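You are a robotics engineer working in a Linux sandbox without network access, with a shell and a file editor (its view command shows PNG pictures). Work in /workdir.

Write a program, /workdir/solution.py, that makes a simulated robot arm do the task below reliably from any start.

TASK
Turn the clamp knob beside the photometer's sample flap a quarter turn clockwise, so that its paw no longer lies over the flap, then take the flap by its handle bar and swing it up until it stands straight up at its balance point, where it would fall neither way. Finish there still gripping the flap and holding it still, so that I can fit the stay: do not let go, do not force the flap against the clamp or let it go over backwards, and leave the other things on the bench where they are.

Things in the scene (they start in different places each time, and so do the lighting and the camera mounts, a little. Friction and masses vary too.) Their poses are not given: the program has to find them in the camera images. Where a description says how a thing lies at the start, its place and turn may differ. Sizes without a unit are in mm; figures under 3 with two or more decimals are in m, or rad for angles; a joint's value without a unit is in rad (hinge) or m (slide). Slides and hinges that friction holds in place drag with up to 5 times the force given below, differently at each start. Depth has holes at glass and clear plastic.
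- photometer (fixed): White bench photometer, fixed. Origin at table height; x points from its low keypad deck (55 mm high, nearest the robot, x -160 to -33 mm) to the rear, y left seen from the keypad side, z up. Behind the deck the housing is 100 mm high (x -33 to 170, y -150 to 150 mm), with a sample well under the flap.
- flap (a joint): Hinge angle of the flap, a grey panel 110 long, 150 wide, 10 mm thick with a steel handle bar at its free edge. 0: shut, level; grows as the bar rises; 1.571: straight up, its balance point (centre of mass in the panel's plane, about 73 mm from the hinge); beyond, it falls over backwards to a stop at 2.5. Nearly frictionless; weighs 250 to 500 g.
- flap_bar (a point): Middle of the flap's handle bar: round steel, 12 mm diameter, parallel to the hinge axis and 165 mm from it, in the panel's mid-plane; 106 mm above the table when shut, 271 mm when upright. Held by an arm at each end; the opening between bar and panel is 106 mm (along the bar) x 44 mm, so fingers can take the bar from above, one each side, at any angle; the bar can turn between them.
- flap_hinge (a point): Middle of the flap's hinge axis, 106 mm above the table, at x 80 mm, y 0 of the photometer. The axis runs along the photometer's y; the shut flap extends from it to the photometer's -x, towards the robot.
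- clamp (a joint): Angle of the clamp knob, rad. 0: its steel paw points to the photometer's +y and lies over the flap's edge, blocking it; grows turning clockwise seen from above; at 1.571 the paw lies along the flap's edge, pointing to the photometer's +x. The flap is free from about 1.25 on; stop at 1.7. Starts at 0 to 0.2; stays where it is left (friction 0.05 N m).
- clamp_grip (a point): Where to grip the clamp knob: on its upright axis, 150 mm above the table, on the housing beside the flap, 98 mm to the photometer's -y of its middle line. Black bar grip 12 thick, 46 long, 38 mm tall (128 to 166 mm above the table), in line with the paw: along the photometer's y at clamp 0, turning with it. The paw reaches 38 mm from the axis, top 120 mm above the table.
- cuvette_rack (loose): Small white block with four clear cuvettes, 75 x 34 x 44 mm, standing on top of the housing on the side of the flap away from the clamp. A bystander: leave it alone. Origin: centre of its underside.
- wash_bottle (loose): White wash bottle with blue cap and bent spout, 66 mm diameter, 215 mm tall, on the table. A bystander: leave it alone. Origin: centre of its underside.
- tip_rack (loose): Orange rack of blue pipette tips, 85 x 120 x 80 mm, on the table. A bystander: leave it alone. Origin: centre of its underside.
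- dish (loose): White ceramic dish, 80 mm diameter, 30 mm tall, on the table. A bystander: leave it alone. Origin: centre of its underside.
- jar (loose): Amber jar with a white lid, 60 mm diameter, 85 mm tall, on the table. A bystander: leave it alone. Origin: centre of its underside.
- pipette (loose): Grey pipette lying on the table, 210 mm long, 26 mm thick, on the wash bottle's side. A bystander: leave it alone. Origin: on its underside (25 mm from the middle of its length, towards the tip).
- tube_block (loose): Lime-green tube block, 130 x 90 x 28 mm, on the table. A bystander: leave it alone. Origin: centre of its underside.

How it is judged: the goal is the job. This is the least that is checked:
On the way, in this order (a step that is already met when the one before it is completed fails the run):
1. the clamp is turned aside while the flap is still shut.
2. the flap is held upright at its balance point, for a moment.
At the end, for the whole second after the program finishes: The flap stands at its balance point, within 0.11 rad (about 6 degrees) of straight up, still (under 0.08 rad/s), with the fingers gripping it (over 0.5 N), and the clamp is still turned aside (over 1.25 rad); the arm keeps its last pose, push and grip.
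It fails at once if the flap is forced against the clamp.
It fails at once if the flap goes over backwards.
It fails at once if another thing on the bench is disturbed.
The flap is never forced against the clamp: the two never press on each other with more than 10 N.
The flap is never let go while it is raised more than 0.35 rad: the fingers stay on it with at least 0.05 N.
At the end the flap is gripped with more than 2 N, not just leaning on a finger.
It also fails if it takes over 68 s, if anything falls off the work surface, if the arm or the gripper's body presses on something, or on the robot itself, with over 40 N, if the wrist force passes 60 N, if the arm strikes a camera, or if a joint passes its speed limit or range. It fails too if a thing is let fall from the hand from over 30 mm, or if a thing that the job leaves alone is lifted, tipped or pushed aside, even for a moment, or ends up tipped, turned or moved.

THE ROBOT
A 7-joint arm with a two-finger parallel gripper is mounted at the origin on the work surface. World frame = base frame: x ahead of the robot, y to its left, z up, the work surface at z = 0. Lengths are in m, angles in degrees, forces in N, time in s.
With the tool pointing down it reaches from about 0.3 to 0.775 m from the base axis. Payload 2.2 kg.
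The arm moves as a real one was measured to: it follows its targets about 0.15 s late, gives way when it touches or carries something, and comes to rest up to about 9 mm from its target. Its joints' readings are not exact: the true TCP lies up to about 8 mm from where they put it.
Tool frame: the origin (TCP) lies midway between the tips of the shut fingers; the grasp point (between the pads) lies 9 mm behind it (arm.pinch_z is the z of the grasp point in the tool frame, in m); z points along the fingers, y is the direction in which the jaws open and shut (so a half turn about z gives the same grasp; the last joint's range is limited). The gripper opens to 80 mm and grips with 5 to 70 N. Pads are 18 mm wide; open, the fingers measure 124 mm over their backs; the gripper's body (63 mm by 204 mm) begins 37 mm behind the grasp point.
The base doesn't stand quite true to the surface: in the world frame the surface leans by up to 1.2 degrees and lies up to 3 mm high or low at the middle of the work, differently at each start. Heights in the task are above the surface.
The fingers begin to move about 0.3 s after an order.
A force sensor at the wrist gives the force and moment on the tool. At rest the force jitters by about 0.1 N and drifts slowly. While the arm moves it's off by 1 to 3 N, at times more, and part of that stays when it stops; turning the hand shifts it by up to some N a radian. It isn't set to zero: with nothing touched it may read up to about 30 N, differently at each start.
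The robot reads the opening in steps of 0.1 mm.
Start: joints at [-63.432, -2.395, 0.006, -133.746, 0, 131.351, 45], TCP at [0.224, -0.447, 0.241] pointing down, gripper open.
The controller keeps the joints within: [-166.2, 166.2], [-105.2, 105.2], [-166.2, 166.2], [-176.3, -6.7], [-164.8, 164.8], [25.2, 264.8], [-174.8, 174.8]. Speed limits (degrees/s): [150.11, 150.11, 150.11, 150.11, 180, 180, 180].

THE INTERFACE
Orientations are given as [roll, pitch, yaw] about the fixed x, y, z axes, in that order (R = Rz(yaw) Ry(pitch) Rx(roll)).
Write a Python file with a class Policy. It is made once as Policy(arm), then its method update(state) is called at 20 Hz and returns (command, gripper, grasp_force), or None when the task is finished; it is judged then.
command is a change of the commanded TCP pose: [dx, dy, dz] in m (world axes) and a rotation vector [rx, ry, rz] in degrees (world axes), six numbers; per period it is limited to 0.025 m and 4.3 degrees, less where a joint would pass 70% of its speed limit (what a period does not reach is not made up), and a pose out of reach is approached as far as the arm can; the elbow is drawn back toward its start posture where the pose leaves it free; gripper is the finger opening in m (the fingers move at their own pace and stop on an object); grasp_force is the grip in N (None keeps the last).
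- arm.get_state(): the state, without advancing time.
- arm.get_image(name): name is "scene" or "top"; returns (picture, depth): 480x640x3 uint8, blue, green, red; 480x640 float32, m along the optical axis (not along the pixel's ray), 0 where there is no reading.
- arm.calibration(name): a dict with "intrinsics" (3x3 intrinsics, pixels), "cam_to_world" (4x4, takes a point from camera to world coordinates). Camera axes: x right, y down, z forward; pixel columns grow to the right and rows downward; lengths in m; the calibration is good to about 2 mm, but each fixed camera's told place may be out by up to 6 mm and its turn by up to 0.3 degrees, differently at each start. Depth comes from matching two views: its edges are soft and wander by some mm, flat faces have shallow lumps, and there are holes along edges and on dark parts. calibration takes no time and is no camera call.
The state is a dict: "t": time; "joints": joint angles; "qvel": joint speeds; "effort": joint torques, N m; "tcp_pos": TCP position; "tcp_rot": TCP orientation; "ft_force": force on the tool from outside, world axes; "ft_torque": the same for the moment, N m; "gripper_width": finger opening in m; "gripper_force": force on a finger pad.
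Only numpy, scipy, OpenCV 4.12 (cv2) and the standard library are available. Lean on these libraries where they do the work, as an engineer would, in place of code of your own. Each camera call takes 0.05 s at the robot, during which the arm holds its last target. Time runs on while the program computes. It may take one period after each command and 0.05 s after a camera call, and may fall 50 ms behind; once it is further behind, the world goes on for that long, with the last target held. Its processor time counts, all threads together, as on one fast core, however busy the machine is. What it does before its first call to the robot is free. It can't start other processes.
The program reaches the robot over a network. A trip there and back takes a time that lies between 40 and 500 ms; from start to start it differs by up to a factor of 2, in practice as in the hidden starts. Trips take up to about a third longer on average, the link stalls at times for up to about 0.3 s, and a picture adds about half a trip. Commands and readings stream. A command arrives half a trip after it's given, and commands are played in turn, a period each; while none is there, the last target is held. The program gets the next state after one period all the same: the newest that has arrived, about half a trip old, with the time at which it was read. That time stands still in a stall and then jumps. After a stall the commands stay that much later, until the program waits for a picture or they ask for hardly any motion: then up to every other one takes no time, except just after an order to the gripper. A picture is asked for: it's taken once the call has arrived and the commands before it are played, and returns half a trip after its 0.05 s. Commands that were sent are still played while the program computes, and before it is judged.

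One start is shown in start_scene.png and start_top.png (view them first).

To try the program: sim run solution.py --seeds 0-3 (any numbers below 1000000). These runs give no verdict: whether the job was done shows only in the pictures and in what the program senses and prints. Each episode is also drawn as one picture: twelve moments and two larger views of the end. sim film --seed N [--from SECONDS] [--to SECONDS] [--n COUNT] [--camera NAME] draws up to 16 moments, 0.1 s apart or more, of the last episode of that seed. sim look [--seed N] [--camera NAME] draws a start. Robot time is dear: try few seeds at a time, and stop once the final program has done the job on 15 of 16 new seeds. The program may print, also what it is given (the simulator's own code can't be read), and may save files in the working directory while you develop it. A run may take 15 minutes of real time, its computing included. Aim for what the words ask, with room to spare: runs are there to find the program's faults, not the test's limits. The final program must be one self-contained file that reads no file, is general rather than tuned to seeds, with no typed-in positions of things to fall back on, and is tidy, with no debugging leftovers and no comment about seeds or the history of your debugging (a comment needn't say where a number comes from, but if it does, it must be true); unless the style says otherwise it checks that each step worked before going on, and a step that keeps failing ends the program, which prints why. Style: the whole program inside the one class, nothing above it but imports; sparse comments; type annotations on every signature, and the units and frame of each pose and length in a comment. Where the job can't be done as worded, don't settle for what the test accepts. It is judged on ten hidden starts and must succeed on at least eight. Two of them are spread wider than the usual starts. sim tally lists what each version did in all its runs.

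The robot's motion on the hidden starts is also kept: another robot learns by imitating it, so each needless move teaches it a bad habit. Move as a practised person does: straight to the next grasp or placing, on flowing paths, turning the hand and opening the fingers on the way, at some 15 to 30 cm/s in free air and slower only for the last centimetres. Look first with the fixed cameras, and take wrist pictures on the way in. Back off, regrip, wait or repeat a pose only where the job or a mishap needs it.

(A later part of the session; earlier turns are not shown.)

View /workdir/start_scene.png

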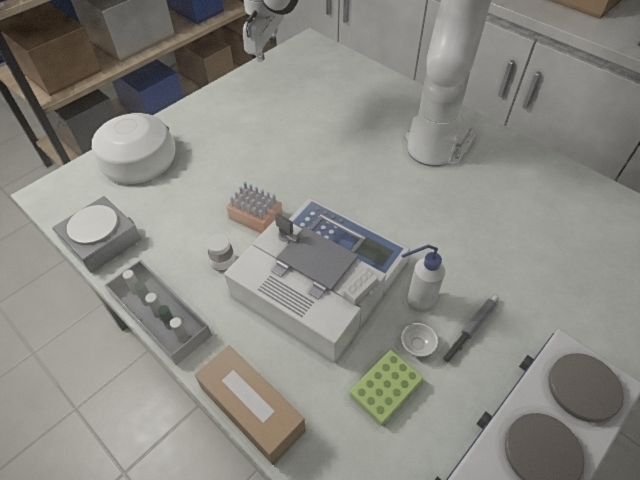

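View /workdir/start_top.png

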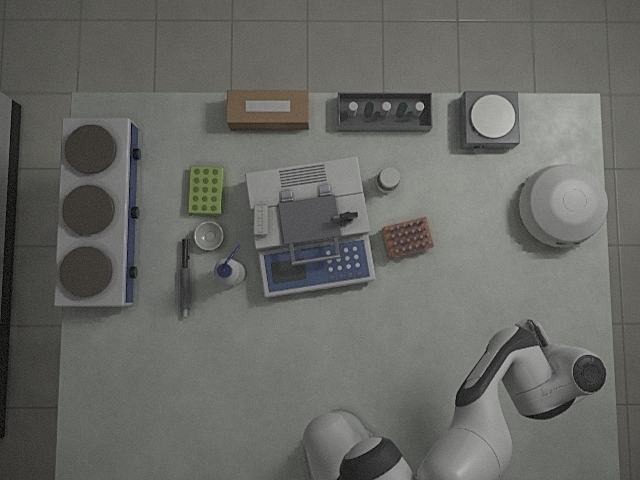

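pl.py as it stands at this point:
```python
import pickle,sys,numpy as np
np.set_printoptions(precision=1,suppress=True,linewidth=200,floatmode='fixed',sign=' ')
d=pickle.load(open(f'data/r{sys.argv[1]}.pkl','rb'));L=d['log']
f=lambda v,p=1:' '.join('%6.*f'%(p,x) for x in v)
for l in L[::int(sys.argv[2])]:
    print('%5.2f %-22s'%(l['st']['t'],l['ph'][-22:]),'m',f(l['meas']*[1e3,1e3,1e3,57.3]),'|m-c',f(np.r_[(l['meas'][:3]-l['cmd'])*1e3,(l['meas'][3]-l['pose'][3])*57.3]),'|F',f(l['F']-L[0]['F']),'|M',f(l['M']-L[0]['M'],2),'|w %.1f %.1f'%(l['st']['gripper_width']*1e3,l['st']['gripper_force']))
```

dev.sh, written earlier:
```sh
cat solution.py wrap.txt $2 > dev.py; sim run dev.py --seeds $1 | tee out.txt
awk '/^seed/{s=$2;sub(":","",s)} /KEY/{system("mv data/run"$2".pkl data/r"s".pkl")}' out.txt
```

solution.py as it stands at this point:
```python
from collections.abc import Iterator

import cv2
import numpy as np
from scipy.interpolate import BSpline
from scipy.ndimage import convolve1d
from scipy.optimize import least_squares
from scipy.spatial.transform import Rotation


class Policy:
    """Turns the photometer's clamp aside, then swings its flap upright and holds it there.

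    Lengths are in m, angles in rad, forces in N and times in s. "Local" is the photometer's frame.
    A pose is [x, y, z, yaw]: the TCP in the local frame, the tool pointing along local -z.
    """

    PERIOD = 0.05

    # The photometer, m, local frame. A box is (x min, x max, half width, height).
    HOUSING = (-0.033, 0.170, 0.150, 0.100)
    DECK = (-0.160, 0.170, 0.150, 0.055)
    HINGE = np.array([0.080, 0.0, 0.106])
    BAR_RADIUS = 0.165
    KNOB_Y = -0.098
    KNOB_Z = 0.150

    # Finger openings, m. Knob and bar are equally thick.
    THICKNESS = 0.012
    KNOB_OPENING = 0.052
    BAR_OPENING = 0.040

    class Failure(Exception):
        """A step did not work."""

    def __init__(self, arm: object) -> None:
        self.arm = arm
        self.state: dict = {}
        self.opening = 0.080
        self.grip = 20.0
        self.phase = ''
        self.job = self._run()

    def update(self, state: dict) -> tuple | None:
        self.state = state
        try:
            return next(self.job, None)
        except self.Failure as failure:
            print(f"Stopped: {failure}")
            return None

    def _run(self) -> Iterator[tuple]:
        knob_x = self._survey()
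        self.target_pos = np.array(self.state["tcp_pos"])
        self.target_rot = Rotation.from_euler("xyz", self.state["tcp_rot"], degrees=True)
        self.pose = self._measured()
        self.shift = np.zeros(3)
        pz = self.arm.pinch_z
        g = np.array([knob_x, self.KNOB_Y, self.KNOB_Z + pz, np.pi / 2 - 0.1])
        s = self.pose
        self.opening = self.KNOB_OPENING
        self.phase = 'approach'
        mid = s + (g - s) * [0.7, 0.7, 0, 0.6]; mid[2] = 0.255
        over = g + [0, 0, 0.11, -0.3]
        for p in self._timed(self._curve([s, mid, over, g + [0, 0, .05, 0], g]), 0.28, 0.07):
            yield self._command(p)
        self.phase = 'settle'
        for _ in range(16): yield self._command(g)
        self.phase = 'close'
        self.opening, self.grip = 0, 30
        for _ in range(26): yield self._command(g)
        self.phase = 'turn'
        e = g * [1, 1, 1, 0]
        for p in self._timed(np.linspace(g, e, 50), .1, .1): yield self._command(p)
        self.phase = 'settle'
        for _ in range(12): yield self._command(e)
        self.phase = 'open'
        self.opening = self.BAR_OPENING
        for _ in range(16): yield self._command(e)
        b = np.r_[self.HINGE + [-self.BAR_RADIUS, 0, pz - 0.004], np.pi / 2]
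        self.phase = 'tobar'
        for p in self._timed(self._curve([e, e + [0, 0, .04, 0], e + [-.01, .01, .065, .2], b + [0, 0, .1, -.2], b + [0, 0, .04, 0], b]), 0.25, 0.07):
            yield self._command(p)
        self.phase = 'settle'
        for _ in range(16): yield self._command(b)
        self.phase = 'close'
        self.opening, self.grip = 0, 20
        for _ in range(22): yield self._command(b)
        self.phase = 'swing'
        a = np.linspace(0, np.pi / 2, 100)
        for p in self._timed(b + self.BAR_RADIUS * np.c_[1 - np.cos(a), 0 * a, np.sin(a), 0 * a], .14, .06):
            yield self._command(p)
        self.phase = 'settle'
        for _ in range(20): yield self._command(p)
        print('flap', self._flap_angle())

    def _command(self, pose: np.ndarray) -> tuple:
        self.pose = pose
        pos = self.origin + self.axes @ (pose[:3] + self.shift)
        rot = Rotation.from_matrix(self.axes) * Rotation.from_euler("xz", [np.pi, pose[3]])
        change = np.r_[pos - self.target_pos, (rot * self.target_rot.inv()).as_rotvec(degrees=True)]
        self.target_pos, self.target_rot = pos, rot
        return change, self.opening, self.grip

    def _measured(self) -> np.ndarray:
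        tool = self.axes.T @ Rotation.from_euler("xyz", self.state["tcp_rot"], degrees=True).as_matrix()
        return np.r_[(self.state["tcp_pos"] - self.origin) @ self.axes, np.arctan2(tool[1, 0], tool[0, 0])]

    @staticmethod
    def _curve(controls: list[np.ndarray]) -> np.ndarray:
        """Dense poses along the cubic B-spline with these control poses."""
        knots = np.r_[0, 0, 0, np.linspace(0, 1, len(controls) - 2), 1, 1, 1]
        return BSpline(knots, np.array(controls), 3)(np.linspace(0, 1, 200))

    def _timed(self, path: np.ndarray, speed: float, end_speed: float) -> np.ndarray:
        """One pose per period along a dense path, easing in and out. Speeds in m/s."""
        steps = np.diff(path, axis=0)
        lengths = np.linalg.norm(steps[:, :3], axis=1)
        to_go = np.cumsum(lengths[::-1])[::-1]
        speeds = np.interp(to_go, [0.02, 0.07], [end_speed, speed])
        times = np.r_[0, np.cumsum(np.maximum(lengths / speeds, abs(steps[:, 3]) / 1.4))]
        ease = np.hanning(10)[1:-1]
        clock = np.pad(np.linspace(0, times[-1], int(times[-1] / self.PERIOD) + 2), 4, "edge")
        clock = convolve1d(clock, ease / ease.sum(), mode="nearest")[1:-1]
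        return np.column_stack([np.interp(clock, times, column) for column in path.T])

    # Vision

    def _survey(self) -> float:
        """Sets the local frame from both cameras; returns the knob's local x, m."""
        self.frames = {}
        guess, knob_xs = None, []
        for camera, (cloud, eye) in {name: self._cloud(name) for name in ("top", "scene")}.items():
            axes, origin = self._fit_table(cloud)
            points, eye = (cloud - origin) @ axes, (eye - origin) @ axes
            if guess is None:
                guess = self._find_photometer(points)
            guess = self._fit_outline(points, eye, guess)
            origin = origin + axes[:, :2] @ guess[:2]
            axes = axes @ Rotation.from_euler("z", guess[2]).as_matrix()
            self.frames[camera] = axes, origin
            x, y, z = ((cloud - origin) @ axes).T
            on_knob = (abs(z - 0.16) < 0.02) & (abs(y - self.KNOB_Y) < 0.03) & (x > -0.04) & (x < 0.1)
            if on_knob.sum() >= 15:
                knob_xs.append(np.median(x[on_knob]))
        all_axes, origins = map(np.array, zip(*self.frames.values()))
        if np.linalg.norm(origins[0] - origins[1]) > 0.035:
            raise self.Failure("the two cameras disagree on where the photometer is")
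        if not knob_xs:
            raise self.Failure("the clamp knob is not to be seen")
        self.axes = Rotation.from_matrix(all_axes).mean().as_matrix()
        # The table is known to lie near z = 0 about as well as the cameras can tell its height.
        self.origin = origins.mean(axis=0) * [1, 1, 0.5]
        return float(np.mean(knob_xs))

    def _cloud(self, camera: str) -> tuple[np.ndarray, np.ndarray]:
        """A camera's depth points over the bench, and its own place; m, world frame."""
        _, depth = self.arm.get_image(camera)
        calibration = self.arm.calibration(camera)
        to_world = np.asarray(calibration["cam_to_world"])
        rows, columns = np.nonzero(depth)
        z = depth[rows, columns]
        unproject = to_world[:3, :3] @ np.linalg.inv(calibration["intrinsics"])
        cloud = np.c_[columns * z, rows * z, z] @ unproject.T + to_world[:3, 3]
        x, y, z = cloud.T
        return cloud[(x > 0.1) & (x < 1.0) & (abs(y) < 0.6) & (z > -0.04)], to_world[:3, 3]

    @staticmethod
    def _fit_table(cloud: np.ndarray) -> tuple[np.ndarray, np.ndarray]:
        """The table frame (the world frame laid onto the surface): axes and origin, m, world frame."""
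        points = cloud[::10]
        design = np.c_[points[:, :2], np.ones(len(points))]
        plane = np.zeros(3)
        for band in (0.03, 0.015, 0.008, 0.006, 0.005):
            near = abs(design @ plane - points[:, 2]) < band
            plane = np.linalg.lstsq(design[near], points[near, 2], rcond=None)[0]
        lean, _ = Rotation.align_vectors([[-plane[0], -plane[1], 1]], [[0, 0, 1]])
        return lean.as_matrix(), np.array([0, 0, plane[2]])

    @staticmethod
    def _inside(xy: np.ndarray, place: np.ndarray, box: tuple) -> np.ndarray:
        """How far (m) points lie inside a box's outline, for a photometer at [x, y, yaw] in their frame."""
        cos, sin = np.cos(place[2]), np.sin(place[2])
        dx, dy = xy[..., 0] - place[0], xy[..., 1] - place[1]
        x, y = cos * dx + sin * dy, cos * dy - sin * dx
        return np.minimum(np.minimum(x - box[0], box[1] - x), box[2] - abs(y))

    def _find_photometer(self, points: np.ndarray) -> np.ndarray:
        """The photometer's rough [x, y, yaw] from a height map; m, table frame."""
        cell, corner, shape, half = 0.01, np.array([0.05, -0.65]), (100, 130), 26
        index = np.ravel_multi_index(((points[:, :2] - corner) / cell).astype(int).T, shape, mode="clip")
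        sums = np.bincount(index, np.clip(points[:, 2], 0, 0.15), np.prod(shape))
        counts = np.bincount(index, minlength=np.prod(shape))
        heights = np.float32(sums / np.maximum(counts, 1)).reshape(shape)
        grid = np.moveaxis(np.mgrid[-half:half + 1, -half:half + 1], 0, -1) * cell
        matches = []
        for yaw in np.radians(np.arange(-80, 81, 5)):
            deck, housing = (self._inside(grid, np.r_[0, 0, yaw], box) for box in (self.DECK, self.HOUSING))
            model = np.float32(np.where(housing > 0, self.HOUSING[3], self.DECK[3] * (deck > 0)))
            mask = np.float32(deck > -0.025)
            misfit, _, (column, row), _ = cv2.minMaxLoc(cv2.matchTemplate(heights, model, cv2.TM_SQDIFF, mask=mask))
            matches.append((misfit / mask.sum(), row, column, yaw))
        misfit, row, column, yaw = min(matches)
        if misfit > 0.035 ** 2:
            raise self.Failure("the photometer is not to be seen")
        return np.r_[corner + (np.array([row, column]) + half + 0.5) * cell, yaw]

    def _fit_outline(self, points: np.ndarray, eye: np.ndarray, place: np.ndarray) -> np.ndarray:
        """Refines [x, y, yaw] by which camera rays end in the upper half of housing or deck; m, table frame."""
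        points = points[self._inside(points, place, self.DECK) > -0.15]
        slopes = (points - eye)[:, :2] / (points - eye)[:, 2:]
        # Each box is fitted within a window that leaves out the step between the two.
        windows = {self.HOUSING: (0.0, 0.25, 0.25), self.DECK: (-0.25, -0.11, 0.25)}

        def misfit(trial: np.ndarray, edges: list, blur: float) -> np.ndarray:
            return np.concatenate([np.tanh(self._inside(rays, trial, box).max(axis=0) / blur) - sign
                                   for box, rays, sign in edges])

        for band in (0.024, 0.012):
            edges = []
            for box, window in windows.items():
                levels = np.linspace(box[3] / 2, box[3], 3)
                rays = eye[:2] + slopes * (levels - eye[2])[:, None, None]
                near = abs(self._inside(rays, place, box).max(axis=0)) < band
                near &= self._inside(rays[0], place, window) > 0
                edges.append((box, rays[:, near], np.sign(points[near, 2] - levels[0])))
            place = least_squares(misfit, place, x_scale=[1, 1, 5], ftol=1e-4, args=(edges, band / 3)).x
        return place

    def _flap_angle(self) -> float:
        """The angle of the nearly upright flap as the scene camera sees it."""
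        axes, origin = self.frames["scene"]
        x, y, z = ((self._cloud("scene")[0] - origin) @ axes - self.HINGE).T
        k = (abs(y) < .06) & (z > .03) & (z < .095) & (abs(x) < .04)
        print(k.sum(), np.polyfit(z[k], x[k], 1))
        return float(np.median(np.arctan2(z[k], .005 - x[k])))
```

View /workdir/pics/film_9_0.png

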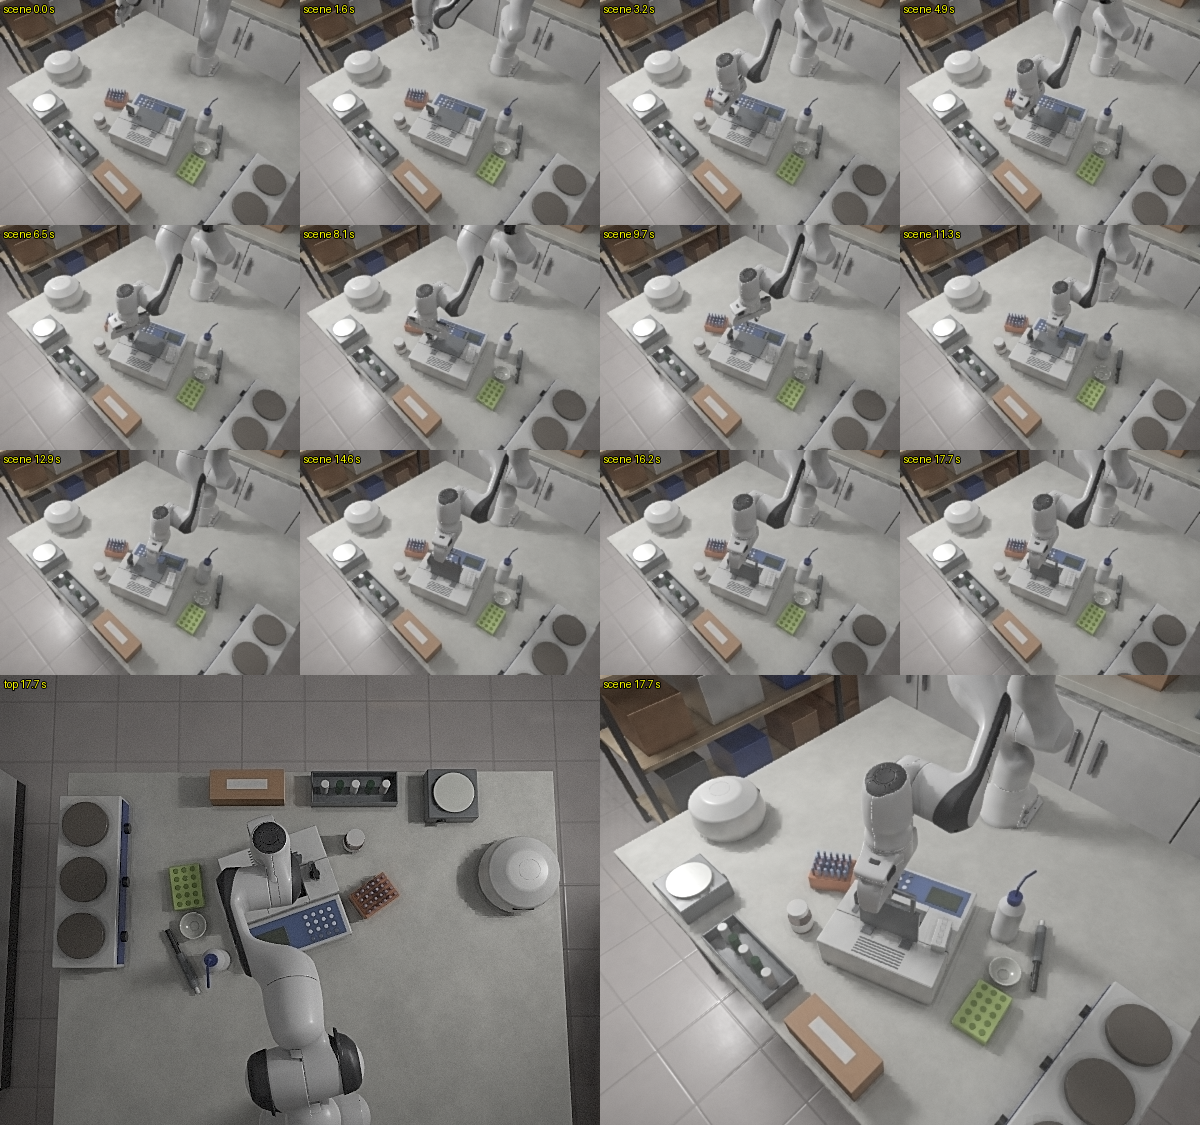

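```bash
cd /workdir; cat > edit.py <<'E'
s=open('solution.py').read()
a=s.index('    # Finger openings');b=s.index('    @staticmethod\n    def _curve')
s=s[:a]+'''    # Knob and bar are equally thick, m.
    THICKNESS = 0.012
    # Finger openings on the way in, m.
    KNOB_OPENING = 0.058
    BAR_OPENING = 0.040
    # The bar is taken this far (m) behind the grasp point: it rolls towards the tips as the flap rises.
    BAR_DEPTH = 0.008

    class Failure(Exception):
        """A step did not work."""

    def __init__(self, arm: Any) -> None:
        self.arm = arm
        self.state: dict = {}
        self.axes, self.origin = np.eye(3), np.zeros(3)  # the local frame; m, world frame
        self.frames: dict[str, tuple] = {}  # the same, as each camera sees it
        self.target_pos, self.target_rot = np.zeros(3), Rotation.identity()  # commanded TCP; m, world frame
        self.pose = np.zeros(4)  # the same as a pose; m and rad, local frame
        self.force_zero = np.zeros(3)  # N, world axes
        self.opening, self.grip = self.KNOB_OPENING, 20.0  # m, N
        self.job = self._run()

    def update(self, state: dict) -> tuple | None:
        self.state = state
        try:
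            return next(self.job, None)
        except self.Failure as failure:
            print(f"Stopped: {failure}.")
            return None

    # The job

    def _run(self) -> Generator:
        knob_x = self._survey()
        self.target_pos = np.array(self.state["tcp_pos"])
        self.target_rot = Rotation.from_euler("xyz", self.state["tcp_rot"], degrees=True)
        self.pose = self._measured()
        self.force_zero = np.array(self.state["ft_force"])

        # Poses: m and rad, local frame. The yaw meets the knob midway in its range of start angles.
        knob = np.array([knob_x, self.KNOB_Y, self.KNOB_Z + self.arm.pinch_z, np.pi / 2 - 0.1])
        yield from self._take("clamp knob", self._way_to_knob(knob), 35.0)
        # The fingers have centred the hand on the knob, which shows the error of cameras and joints (m, local x).
        x_error = self._measured()[0] - knob_x
        yield from self._turn_clamp()

        bar = np.r_[self.HINGE + [x_error - self.BAR_RADIUS, 0, self.arm.pinch_z - self.BAR_DEPTH], np.pi / 2]
        yield from self._take("handle bar", self._way_to_bar(bar), 20.0)
        yield from self._raise_flap()

    def _way_to_knob(self, knob: np.ndarray) -> np.ndarray:
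        """Poses (m, rad, local) across the bench, above the things on it, and down onto the knob."""
        across = self.pose + (knob - self.pose) * [0.7, 0.7, 0, 0.6]
        across[2] = 0.26
        return self._curve([self.pose, across, knob + [0, 0, 0.115, -0.25], knob + [0, 0, 0.055, 0], knob])

    def _way_to_bar(self, bar: np.ndarray) -> np.ndarray:
        """Poses (m, rad, local) up off the knob, over the flap and down onto the bar."""
        return self._curve([self.pose, self.pose + [0, 0, 0.035, 0], self.pose + [-0.015, 0.005, 0.06, 0.2],
                            bar + [0, 0, 0.095, -0.2], bar + [0, 0, 0.045, 0], bar])

    def _take(self, name: str, path: np.ndarray, force: float) -> Generator:
        """Follows the poses (m, rad, local) and grips at the last; after a miss, tries once more."""
        for last_try in (False, True):
            opening = self.opening
            if (yield from self._follow(path, 0.27, force_limit=20.0, grip_at_end=force)):
                self.force_zero = np.array(self.state["ft_force"])
                if (yield from self._wait(self._holding)):
                    return
            if last_try:
                raise self.Failure(f"could not grip the {name}")
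            yield from self._release(opening + 0.016)
            goal = path[-1] - [0, 0, 0.004, 0]
            above = goal + [0, 0, 0.06, 0]
            path = self._curve([self.pose, above, above, goal])

    def _turn_clamp(self) -> Generator:
        # Pose in m and rad, local frame: a touch past the quarter turn, as the wrist stops short.
        aside = np.r_[self._measured()[:2], self.pose[2], -0.02]
        if not (yield from self._follow(np.linspace(self.pose, aside, 50), 0.1, force_limit=40.0, give_way=True)):
            raise self.Failure("the clamp knob binds")
        if not (yield from self._wait(lambda: self._holding() and abs(self._measured()[3]) < 0.12)):
            raise self.Failure("the clamp knob did not turn aside")
        yield from self._release(self.BAR_OPENING)

    def _raise_flap(self) -> Generator:
        """The hand keeps its attitude, so the TCP describes the bar's arc from wherever it gripped."""
        shut = np.r_[self._measured()[:2], self.pose[2:]]  # pose; m and rad, local frame
        angles = np.linspace(0, np.pi / 2, 100)[:, None]
        arc = shut + self.BAR_RADIUS * ((1 - np.cos(angles)) * [1, 0, 0, 0] + np.sin(angles) * [0, 0, 1, 0])
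        arc += (self.pose - shut) * np.exp(-angles / 0.2)
        if not (yield from self._follow(arc, 0.16, force_limit=30.0, give_way=True)):
            raise self.Failure("the flap resists being raised")

        for trims_left in (3, 2, 1, 0):
            yield from self._settle()
            if not self._holding():
                raise self.Failure("the handle bar slipped from the fingers")
            short = shut[0] + self.BAR_RADIUS - self._measured()[0]  # m, local x
            if abs(short) < 0.005:
                break
            if not trims_left:
                raise self.Failure("the flap does not come to rest upright")
            upright = self.pose + [np.clip(short, -0.012, 0.012), 0, 0, 0]
            yield from self._follow(np.linspace(self.pose, upright, 10), 0.06, force_limit=30.0)

        seen = self._flap_angle()
        if abs(seen - np.pi / 2) > 0.11:
            raise self.Failure(f"the camera sees the flap at {seen:.2f} rad, not upright")
        felt = np.pi / 2 - short / self.BAR_RADIUS
        print(f"Holding the flap upright: {felt:.3f} rad by the arm, {seen:.3f} rad by the camera.")

    # Motion

    def _follow(self, path: np.ndarray, speed: float, force_limit: float,
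                grip_at_end: float | None = None, give_way: bool = False) -> Generator[tuple, None, bool]:
        """Moves along dense poses (m, rad, local) at speed (m/s). False if the wrist force stopped it."""
        poses = self._timed(path, speed)
        yielded = np.zeros(4)  # pose offset; m and rad, local frame
        for index, pose in enumerate(poses):
            force = (self.state["ft_force"] - self.force_zero) @ self.axes
            if np.linalg.norm(force) > force_limit:
                self.opening = self.opening if grip_at_end is None else self.state["gripper_width"]
                yield from self._unload()
                return False
            if give_way:
                yielded[:3] += 0.001 * (force - np.clip(force, -5, 5)) * self.PERIOD
            # The fingers start 0.3 s after their order, so it is given that much ahead.
            if grip_at_end is not None and (len(poses) - index) * self.PERIOD < 0.31:
                self.opening, self.grip = 0.0, grip_at_end
            yield self._command(pose + yielded)
        return True

    def _unload(self) -> Generator:
        """Brings the target to where the hand is, so that it stops pushing."""
        here = self._measured()
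        periods = max(5, int(np.max(abs(here - self.pose) / [0.012, 0.012, 0.012, 0.06])) + 1)
        for pose in np.linspace(self.pose, here, periods + 1)[1:]:
            yield self._command(pose)

    def _release(self, opening: float) -> Generator:
        """Opens the fingers to opening (m), and returns as soon as they are parting."""
        self.opening = opening
        if not (yield from self._wait(lambda: self.state["gripper_width"] > self.THICKNESS + 0.003)):
            raise self.Failure("the fingers do not open")

    def _wait(self, done: Callable[[], bool], timeout: float = 2.5) -> Generator[tuple, None, bool]:
        for _ in range(int(timeout / self.PERIOD)):
            if done():
                return True
            yield self._command(self.pose)
        return False

    def _settle(self) -> Generator:
        since = self.state["t"]
        yield from self._wait(lambda: self.state["t"] > since + 0.35 and np.max(np.abs(self.state["qvel"])) < 1.5)

    def _command(self, pose: np.ndarray) -> tuple:
        """This period's order, taking the target to the pose (m, rad, local)."""
        pos = self.origin + self.axes @ pose[:3]
        rot = Rotation.from_matrix(self.axes) * Rotation.from_euler("xz", [np.pi, pose[3]])
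        change = np.r_[pos - self.target_pos, (rot * self.target_rot.inv()).as_rotvec(degrees=True)]
        self.pose, self.target_pos, self.target_rot = pose, pos, rot
        return change, self.opening, self.grip

    def _measured(self) -> np.ndarray:
        """The pose by the joints' readings; m and rad, local frame."""
        tool = self.axes.T @ Rotation.from_euler("xyz", self.state["tcp_rot"], degrees=True).as_matrix()
        return np.r_[(self.state["tcp_pos"] - self.origin) @ self.axes, np.arctan2(tool[1, 0], tool[0, 0])]

    def _holding(self) -> bool:
        return (abs(self.state["gripper_width"] - self.THICKNESS) < 0.003
                and self.state["gripper_force"] > self.grip / 2)

'''+s[b:]
s=s.replace('from collections.abc import Iterator\n','from collections.abc import Callable, Generator\nfrom typing import Any\n')
s=s.replace('speed: float, end_speed: float)','speed: float)').replace('[end_speed, speed]','[0.07, speed]')
s=s.replace('"""One pose per period along a dense path, easing in and out. Speeds in m/s."""','"""One pose (m, rad, local) per period along a dense path: at speed (m/s), slower near the end."""')
s=s.replace('with these control poses.','with these control poses; m and rad, local frame.')
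s=s[:s.index("        k = (abs(y) < .06)")]+'''        on_panel = (abs(x) < 0.04) & (abs(y) < 0.06) & (z > 0.05) & (z < 0.1)  # m from the hinge, local axes
        if on_panel.sum() < 50:
            raise self.Failure("the camera does not see the flap standing")
        half_thickness = 0.005  # m
        return float(np.median(np.arctan2(z[on_panel], half_thickness - x[on_panel])))
'''
open('solution.py','w').write(s)
E
python3 edit.py
sed -i "s/s.arm.get_image('scene')/s.arm.get_image('top');s.arm.get_image('scene')/" wrap.txt
echo "Policy.BAR_DEPTH=0.018" > deep.txt
bash dev.sh 1 deep.txt; python3 pl.py 1 3 | tail -n +17
```

```text
seed 1: ran (16.78 s, 0.13 s of it while the program computed)
  peaks (forces smoothed over 0.04 s; joint_speed as a share of its limit): {'wrist_N': 15.44, 'joint_speed': 0.41}
  printed:
    Stopped: could not grip the handle bar.
    KEY 0.38022
seed 1 drawn, picture: /workdir/pics/film_10_1.png
1 run
 2.92 _take/_follow          m   -3.0  -96.1  218.4   71.3 |m-c  -15.1    2.0   54.2  -12.5 |F   -0.7    2.9    1.8 |M  -0.09   0.02  -0.04 |w 58.1 0.0
 3.08 _take/_follow          m    3.6  -91.9  184.2   78.6 |m-c   -8.6    6.1   30.8   -5.5 |F   -0.4    2.4   -1.8 |M  -0.12  -0.01  -0.03 |w 58.1 0.0
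 3.23 _take/_follow          m    5.7  -94.2  161.1   81.4 |m-c   -6.6    3.8   16.7   -2.8 |F    0.7    2.5   -1.8 |M  -0.21   0.03  -0.04 |w 58.1 0.0
 3.38 _take/_follow          m    6.9  -95.1  153.1   82.5 |m-c   -5.3    2.9   11.8   -1.8 |F   -0.8    2.5   -0.3 |M  -0.19   0.03  -0.03 |w 58.1 0.0
 3.52 _take/_wait            m    7.8  -94.6  147.7   82.9 |m-c   -4.4    3.4    6.5   -1.4 |F   -1.1    3.2   -0.4 |M  -0.17   0.02  -0.04 |w 58.1 0.0
 3.67 _take/_wait            m    8.0  -95.1  142.7   83.1 |m-c   -4.3    2.9    1.5   -1.2 |F   -0.6    2.6   -0.9 |M  -0.18   0.03  -0.04 |w 53.2 0.0
 3.83 _take/_wait            m    8.1  -96.0  141.7   83.2 |m-c   -4.2    2.0    0.5   -1.0 |F   -0.4    2.9   -0.7 |M  -0.19   0.04  -0.04 |w 39.0 0.0
 3.98 _take/_wait            m    8.2  -96.3  141.3   83.4 |m-c   -4.1    1.7    0.1   -0.9 |F   -0.7    3.0   -0.4 |M  -0.16   0.03  -0.04 |w 24.0 0.0
 4.12 _turn_clamp/_follow    m   13.9  -97.1  141.1   83.7 |m-c    1.7    0.9   -0.1   -0.5 |F   -1.2    2.8    3.9 |M  -0.05   0.36   0.12 |w 12.1 34.1
 4.28 _turn_clamp/_follow    m   13.8  -97.2  141.1   83.9 |m-c    1.5    0.8   -0.1    3.2 |F   -1.8    4.4    4.6 |M   0.37   0.38   0.04 |w 12.1 34.0
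 4.42 _turn_clamp/_follow    m   13.8  -97.2  141.1   83.8 |m-c    1.3    0.7   -0.1   13.1 |F   -1.4    4.1    4.6 |M   0.37   0.24   0.09 |w 12.1 34.0
 4.58 _turn_clamp/_follow    m   14.0  -97.3  141.1   82.2 |m-c    1.3    0.5   -0.1   23.2 |F    1.7    3.9    3.6 |M   0.27  -0.30   0.17 |w 12.1 34.2
 4.72 _turn_clamp/_follow    m   15.3  -97.5  141.2   75.2 |m-c    2.1    0.1    0.0   27.8 |F    8.0    1.1   -2.7 |M  -0.32  -1.73   0.24 |w 12.2 34.4
 4.88 _turn_clamp/_follow    m   17.6  -98.3  141.3   64.9 |m-c    3.4   -0.8    0.1   29.2 |F   10.6   -0.1   -3.4 |M  -0.46  -2.09   0.23 |w 12.2 34.4
 5.03 _turn_clamp/_follow    m   19.9  -99.6  141.3   53.7 |m-c    4.7   -2.2    0.2   29.6 |F   11.2   -1.7   -4.0 |M  -0.64  -2.35   0.23 |w 12.2 34.5
 5.17 _turn_clamp/_follow    m   22.0 -101.4  141.4   42.1 |m-c    5.6   -4.0    0.2   29.7 |F   11.9   -3.5   -4.1 |M  -0.90  -2.54   0.22 |w 12.2 34.5
 5.33 _turn_clamp/_follow    m   23.8 -103.6  141.5   30.5 |m-c    5.9   -6.1    0.4   28.1 |F   11.7   -4.6   -4.2 |M  -1.23  -2.64   0.23 |w 12.2 34.5
 5.47 _turn_clamp/_follow    m   25.0 -106.0  141.5   18.9 |m-c    6.0   -8.0    0.6   19.9 |F   12.6   -6.8   -4.8 |M  -1.58  -2.62   0.21 |w 12.2 34.5
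 5.62 _turn_clamp/_wait      m   25.8 -108.4  141.6    8.5 |m-c    6.3  -10.2    0.6    9.7 |F   10.8   -7.2   -4.3 |M  -1.79  -2.43   0.17 |w 12.2 34.5
 5.78 n_clamp/_release/_wait m   26.1 -109.8  141.7    2.9 |m-c    6.6  -11.6    0.7    4.0 |F   10.2   -7.6   -3.9 |M  -1.74  -2.19   0.16 |w 12.2 34.4
 5.92 n_clamp/_release/_wait m   26.1 -110.3  141.6    1.1 |m-c    6.6  -12.0    0.7    2.2 |F    9.8   -7.9   -4.4 |M  -1.82  -2.20   0.17 |w 12.2 34.4
 6.08 n_clamp/_release/_wait m   26.1 -110.4  141.7    0.6 |m-c    6.6  -12.1    0.7    1.7 |F    9.9   -8.8   -3.8 |M  -1.91  -2.18   0.18 |w 12.2 34.4
 6.22 _take/_follow          m   24.3 -106.9  139.6    0.1 |m-c    4.9   -8.7   -3.3    1.2 |F    0.7    2.2    0.7 |M  -0.05   0.05  -0.12 |w 21.5 0.0
 6.38 _take/_follow          m   23.2 -102.3  137.4   -0.1 |m-c    5.2   -4.6  -25.4    0.0 |F    0.3    2.3   -0.4 |M   0.04   0.09  -0.13 |w 36.0 0.0
 6.53 _take/_follow          m   23.3 -102.1  137.8   -0.2 |m-c   18.1  -13.2  -49.0  -10.0 |F    0.8    1.1   -0.7 |M  -0.04   0.08  -0.12 |w 39.8 0.0
 6.67 _take/_follow          m   23.9 -101.7  150.6    0.1 |m-c   34.0  -26.1  -39.8  -21.6 |F    0.1    0.3   -1.4 |M  -0.06   0.05  -0.18 |w 40.0 0.0
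 6.83 _take/_follow          m   19.5  -94.0  180.0    6.1 |m-c   44.7  -33.3   -9.0  -27.4 |F    1.2    1.6   -0.4 |M  -0.09  -0.02  -0.14 |w 40.0 0.0
 6.97 _take/_follow          m    2.6  -78.2  190.5   16.4 |m-c   42.7  -32.6    5.7  -29.0 |F   -0.3    3.1    1.6 |M  -0.08   0.05  -0.13 |w 40.0 0.0
 7.12 _take/_follow          m  -17.8  -61.2  185.2   27.8 |m-c   36.6  -30.5    7.2  -29.3 |F   -0.4    4.3    1.2 |M  -0.09   0.09  -0.13 |w 40.0 0.0
 7.28 _take/_follow          m  -33.1  -45.4  179.8   39.6 |m-c   34.5  -28.8   12.4  -29.4 |F    0.6    0.4   -0.7 |M  -0.12   0.01  -0.12 |w 40.0 0.0
 7.42 _take/_follow          m  -47.7  -30.0  173.3   51.4 |m-c   30.8  -24.8   25.5  -29.5 |F    0.1    2.3    0.4 |M  -0.13   0.03  -0.10 |w 40.0 0.0
 7.58 _take/_follow          m  -62.4  -15.5  163.4   63.2 |m-c   20.4  -14.9   44.6  -24.7 |F   -1.0    2.5    0.4 |M  -0.13   0.02  -0.08 |w 40.0 0.0
 7.72 _take/_follow          m  -76.2   -3.7  146.7   74.9 |m-c    7.1   -3.6   44.7  -14.5 |F    0.1    2.1    1.3 |M  -0.13   0.00  -0.04 |w 40.0 0.0
 7.88 _take/_follow          m  -87.7    2.3  123.9   83.3 |m-c   -4.3    2.3   32.6   -6.6 |F   -1.3    3.7   -0.5 |M  -0.11   0.09  -0.01 |w 40.0 0.0
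 8.03 _take/_follow          m  -89.0    3.0  104.9   86.8 |m-c   -5.6    3.0   22.5   -3.2 |F   -0.6    4.1    0.1 |M  -0.17  -0.00  -0.02 |w 40.0 0.0
 8.18 _take/_follow          m  -88.3    3.4   92.8   88.1 |m-c   -5.0    3.4   13.5   -1.9 |F   -0.4    2.4    0.1 |M  -0.17   0.00  -0.03 |w 40.0 0.0
 8.32 _take/_wait            m  -88.2    3.7   85.1   88.6 |m-c   -4.8    3.7    5.9   -1.4 |F   -1.0    2.7   -0.1 |M  -0.17   0.01  -0.02 |w 40.0 0.0
 8.47 _take/_wait            m  -88.1    3.7   81.0   88.7 |m-c   -4.8    3.7    1.8   -1.3 |F   -0.6    2.7   -0.6 |M  -0.17   0.02  -0.02 |w 35.3 0.0
 8.62 _take/_wait            m  -87.7    3.0   80.9   88.7 |m-c   -4.3    3.0    1.7   -1.3 |F   -0.5    2.8    0.2 |M  -0.17   0.02  -0.02 |w 21.0 0.0
 8.78 _take/_wait            m  -87.5    2.6   81.1   88.8 |m-c   -4.1    2.6    1.9   -1.2 |F   -0.7    2.6    0.1 |M  -0.16   0.02  -0.02 |w 6.0 0.0
 8.93 _take/_wait            m  -87.5    2.2   81.1   88.8 |m-c   -4.2    2.2    1.9   -1.2 |F   -1.0    2.7    0.1 |M  -0.17   0.03  -0.02 |w 0.4 0.0
 9.07 _take/_wait            m  -87.6    1.9   81.1   88.8 |m-c   -4.3    1.9    1.9   -1.2 |F   -0.7    2.6    0.1 |M  -0.16  -0.01  -0.02 |w 0.4 0.1
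 9.22 _take/_wait            m  -87.6    1.9   81.1   88.9 |m-c   -4.3    1.9    1.9   -1.2 |F   -0.5    2.6    0.3 |M  -0.16   0.01  -0.02 |w 0.4 0.0
 9.38 _take/_wait            m  -87.6    1.9   81.0   88.9 |m-c   -4.3    1.9    1.8   -1.1 |F   -0.9    2.4    0.2 |M  -0.16   0.02  -0.03 |w 0.4 0.0
 9.53 _take/_wait            m  -87.7    1.8   81.0   88.9 |m-c   -4.3    1.8    1.8   -1.1 |F   -0.8    2.6    0.2 |M  -0.15   0.02  -0.02 |w 0.4 0.0
 9.68 _take/_wait            m  -87.7    1.7   81.0   89.0 |m-c   -4.4    1.7    1.8   -1.1 |F   -0.5    2.7    0.2 |M  -0.15   0.01  -0.02 |w 0.4 0.0
 9.82 _take/_wait            m  -87.7    1.7   81.0   89.0 |m-c   -4.4    1.7    1.8   -1.0 |F   -0.7    2.7    0.4 |M  -0.15   0.01  -0.02 |w 0.4 0.0
 9.97 _take/_wait            m  -87.7    1.6   81.0   89.0 |m-c   -4.4    1.6    1.8   -1.0 |F   -0.8    2.7    0.1 |M  -0.16   0.01  -0.02 |w 0.4 0.0
10.12 _take/_wait            m  -87.8    1.5   80.9   89.0 |m-c   -4.4    1.5    1.7   -1.0 |F   -0.7    2.7    0.4 |M  -0.15   0.01  -0.02 |w 0.4 0.0
10.28 _take/_wait            m  -87.8    1.5   80.9   89.1 |m-c   -4.4    1.5    1.7   -0.9 |F   -0.7    2.5    0.2 |M  -0.15   0.02  -0.02 |w 0.4 0.0
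10.43 _take/_wait            m  -87.8    1.4   80.9   89.1 |m-c   -4.4    1.4    1.7   -0.9 |F   -0.7    2.6    0.3 |M  -0.16   0.02  -0.02 |w 0.4 0.0
10.57 _take/_wait            m  -87.8    1.4   80.9   89.1 |m-c   -4.5    1.4    1.7   -0.9 |F   -0.7    2.6    0.2 |M  -0.14   0.01  -0.02 |w 0.4 0.0
10.72 _take/_wait            m  -87.8    1.3   80.9   89.1 |m-c   -4.5    1.3    1.7   -0.9 |F   -0.6    2.5    0.1 |M  -0.15   0.02  -0.02 |w 0.4 0.0
10.88 _take/_release/_wait   m  -87.8    1.2   80.9   89.1 |m-c   -4.5    1.2    1.7   -0.9 |F   -0.5    2.6    0.3 |M  -0.15   0.01  -0.02 |w 0.4 0.0
11.03 _take/_release/_wait   m  -87.9    1.2   80.9   89.2 |m-c   -4.5    1.2    1.7   -0.8 |F   -0.5    2.6    0.3 |M  -0.14   0.02  -0.03 |w 0.4 0.0
11.18 _take/_release/_wait   m  -87.8    1.2   80.9   89.2 |m-c   -4.5    1.2    1.7   -0.8 |F   -0.4    2.5    0.2 |M  -0.15   0.01  -0.03 |w 0.4 0.0
11.32 _take/_release/_wait   m  -87.9    1.1   80.9   89.2 |m-c   -4.5    1.1    1.7   -0.8 |F   -0.4    2.5    0.2 |M  -0.16   0.02  -0.03 |w 9.7 0.0
11.47 _take/_follow          m  -87.9    1.0   80.9   89.2 |m-c   -4.5    1.0   -0.2   -0.8 |F   -0.5    2.3    0.2 |M  -0.16   0.02  -0.02 |w 24.4 0.0
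11.62 _take/_follow          m  -87.9    1.0   80.8   89.2 |m-c   -4.6    1.0  -19.9   -0.8 |F   -0.5    2.4    0.1 |M  -0.16   0.02  -0.02 |w 39.4 0.0
11.78 _take/_follow          m  -87.0    0.8   81.4   89.3 |m-c   -3.7    0.8  -32.3   -0.8 |F   -0.9    2.6   -0.4 |M  -0.14   0.09  -0.02 |w 53.5 0.0
11.93 _take/_follow          m  -80.1   -1.2   89.7   89.3 |m-c    3.2   -1.2   -7.9   -0.7 |F    0.1    2.3   -0.4 |M  -0.16   0.02  -0.03 |w 55.9 0.0
12.07 _take/_follow          m  -76.2   -2.7  109.2   89.3 |m-c    7.1   -2.7   22.1   -0.7 |F    0.9    2.5    1.6 |M  -0.17  -0.02  -0.03 |w 56.0 0.0
12.22 _take/_follow          m  -83.4   -0.4  103.9   89.4 |m-c   -0.1   -0.4   25.5   -0.6 |F   -1.3    3.8    1.8 |M  -0.13   0.08  -0.02 |w 56.0 0.0
12.38 _take/_follow          m  -88.3    1.0   91.4   89.4 |m-c   -4.9    1.0   16.1   -0.6 |F   -0.9    1.9   -0.3 |M  -0.16   0.03  -0.02 |w 56.0 0.0
12.53 _take/_wait            m  -89.1    1.1   81.0   89.3 |m-c   -5.7    1.1    5.8   -0.7 |F   -1.0    2.7    0.6 |M  -0.15   0.01  -0.02 |w 56.0 0.0
12.68 _take/_wait            m  -88.9    1.0   76.3   89.3 |m-c   -5.6    1.0    1.1   -0.7 |F   -0.7    3.0    0.6 |M  -0.15   0.02  -0.03 |w 51.3 0.0
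12.82 _take/_wait            m  -87.9    0.8   76.6   89.3 |m-c   -4.6    0.8    1.4   -0.7 |F   -0.7    2.8    0.3 |M  -0.16   0.00  -0.03 |w 37.0 0.0
12.97 _take/_wait            m  -87.6    0.7   76.7   89.3 |m-c   -4.3    0.7    1.5   -0.7 |F   -0.5    2.6    0.1 |M  -0.16   0.02  -0.02 |w 22.1 0.0
13.12 _take/_wait            m  -87.6    0.7   76.7   89.4 |m-c   -4.3    0.7    1.5   -0.7 |F   -0.5    2.8    0.3 |M  -0.16   0.02  -0.02 |w 7.1 0.0
13.28 _take/_wait            m  -87.6    0.7   76.7   89.4 |m-c   -4.3    0.7    1.5   -0.7 |F   -0.7    2.7    0.2 |M  -0.15   0.02  -0.02 |w 0.4 0.0
13.43 _take/_wait            m  -87.6    0.7   76.7   89.4 |m-c   -4.3    0.7    1.5   -0.6 |F   -0.5    2.6    0.1 |M  -0.15   0.01  -0.03 |w 0.4 0.0
13.57 _take/_wait            m  -87.6    0.7   76.7   89.4 |m-c   -4.3    0.7    1.5   -0.6 |F   -0.7    2.7    0.3 |M  -0.15   0.02  -0.02 |w 0.4 0.0
13.72 _take/_wait            m  -87.6    0.6   76.7   89.4 |m-c   -4.3    0.6    1.5   -0.6 |F   -0.6    2.7    0.1 |M  -0.15   0.02  -0.02 |w 0.4 0.0
13.88 _take/_wait            m  -87.7    0.6   76.7   89.4 |m-c   -4.3    0.6    1.5   -0.6 |F   -0.5    2.6    0.3 |M  -0.15   0.02  -0.03 |w 0.4 0.0
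14.03 _take/_wait            m  -87.7    0.6   76.7   89.4 |m-c   -4.3    0.6    1.5   -0.6 |F   -0.5    2.6    0.1 |M  -0.15   0.03  -0.02 |w 0.4 0.0
14.18 _take/_wait            m  -87.6    0.6   76.7   89.4 |m-c   -4.3    0.6    1.5   -0.6 |F   -0.5    2.8    0.2 |M  -0.15   0.02  -0.02 |w 0.4 0.0
14.32 _take/_wait            m  -87.7    0.6   76.7   89.4 |m-c   -4.3    0.6    1.5   -0.6 |F   -0.5    2.8    0.2 |M  -0.14   0.02  -0.02 |w 0.4 0.0
14.47 _take/_wait            m  -87.7    0.6   76.7   89.4 |m-c   -4.3    0.6    1.5   -0.6 |F   -0.6    2.8    0.1 |M  -0.16   0.01  -0.02 |w 0.4 0.0
14.62 _take/_wait            m  -87.7    0.5   76.7   89.4 |m-c   -4.3    0.5    1.5   -0.6 |F   -0.6    2.8    0.1 |M  -0.15   0.02  -0.02 |w 0.4 0.0
14.78 _take/_wait            m  -87.7    0.5   76.7   89.4 |m-c   -4.3    0.5    1.5   -0.6 |F   -0.5    2.8   -0.0 |M  -0.14   0.02  -0.02 |w 0.4 0.0
14.93 _take/_wait            m  -87.7    0.5   76.7   89.4 |m-c   -4.3    0.5    1.5   -0.6 |F   -0.6    2.7    0.2 |M  -0.15   0.02  -0.02 |w 0.4 0.0
```

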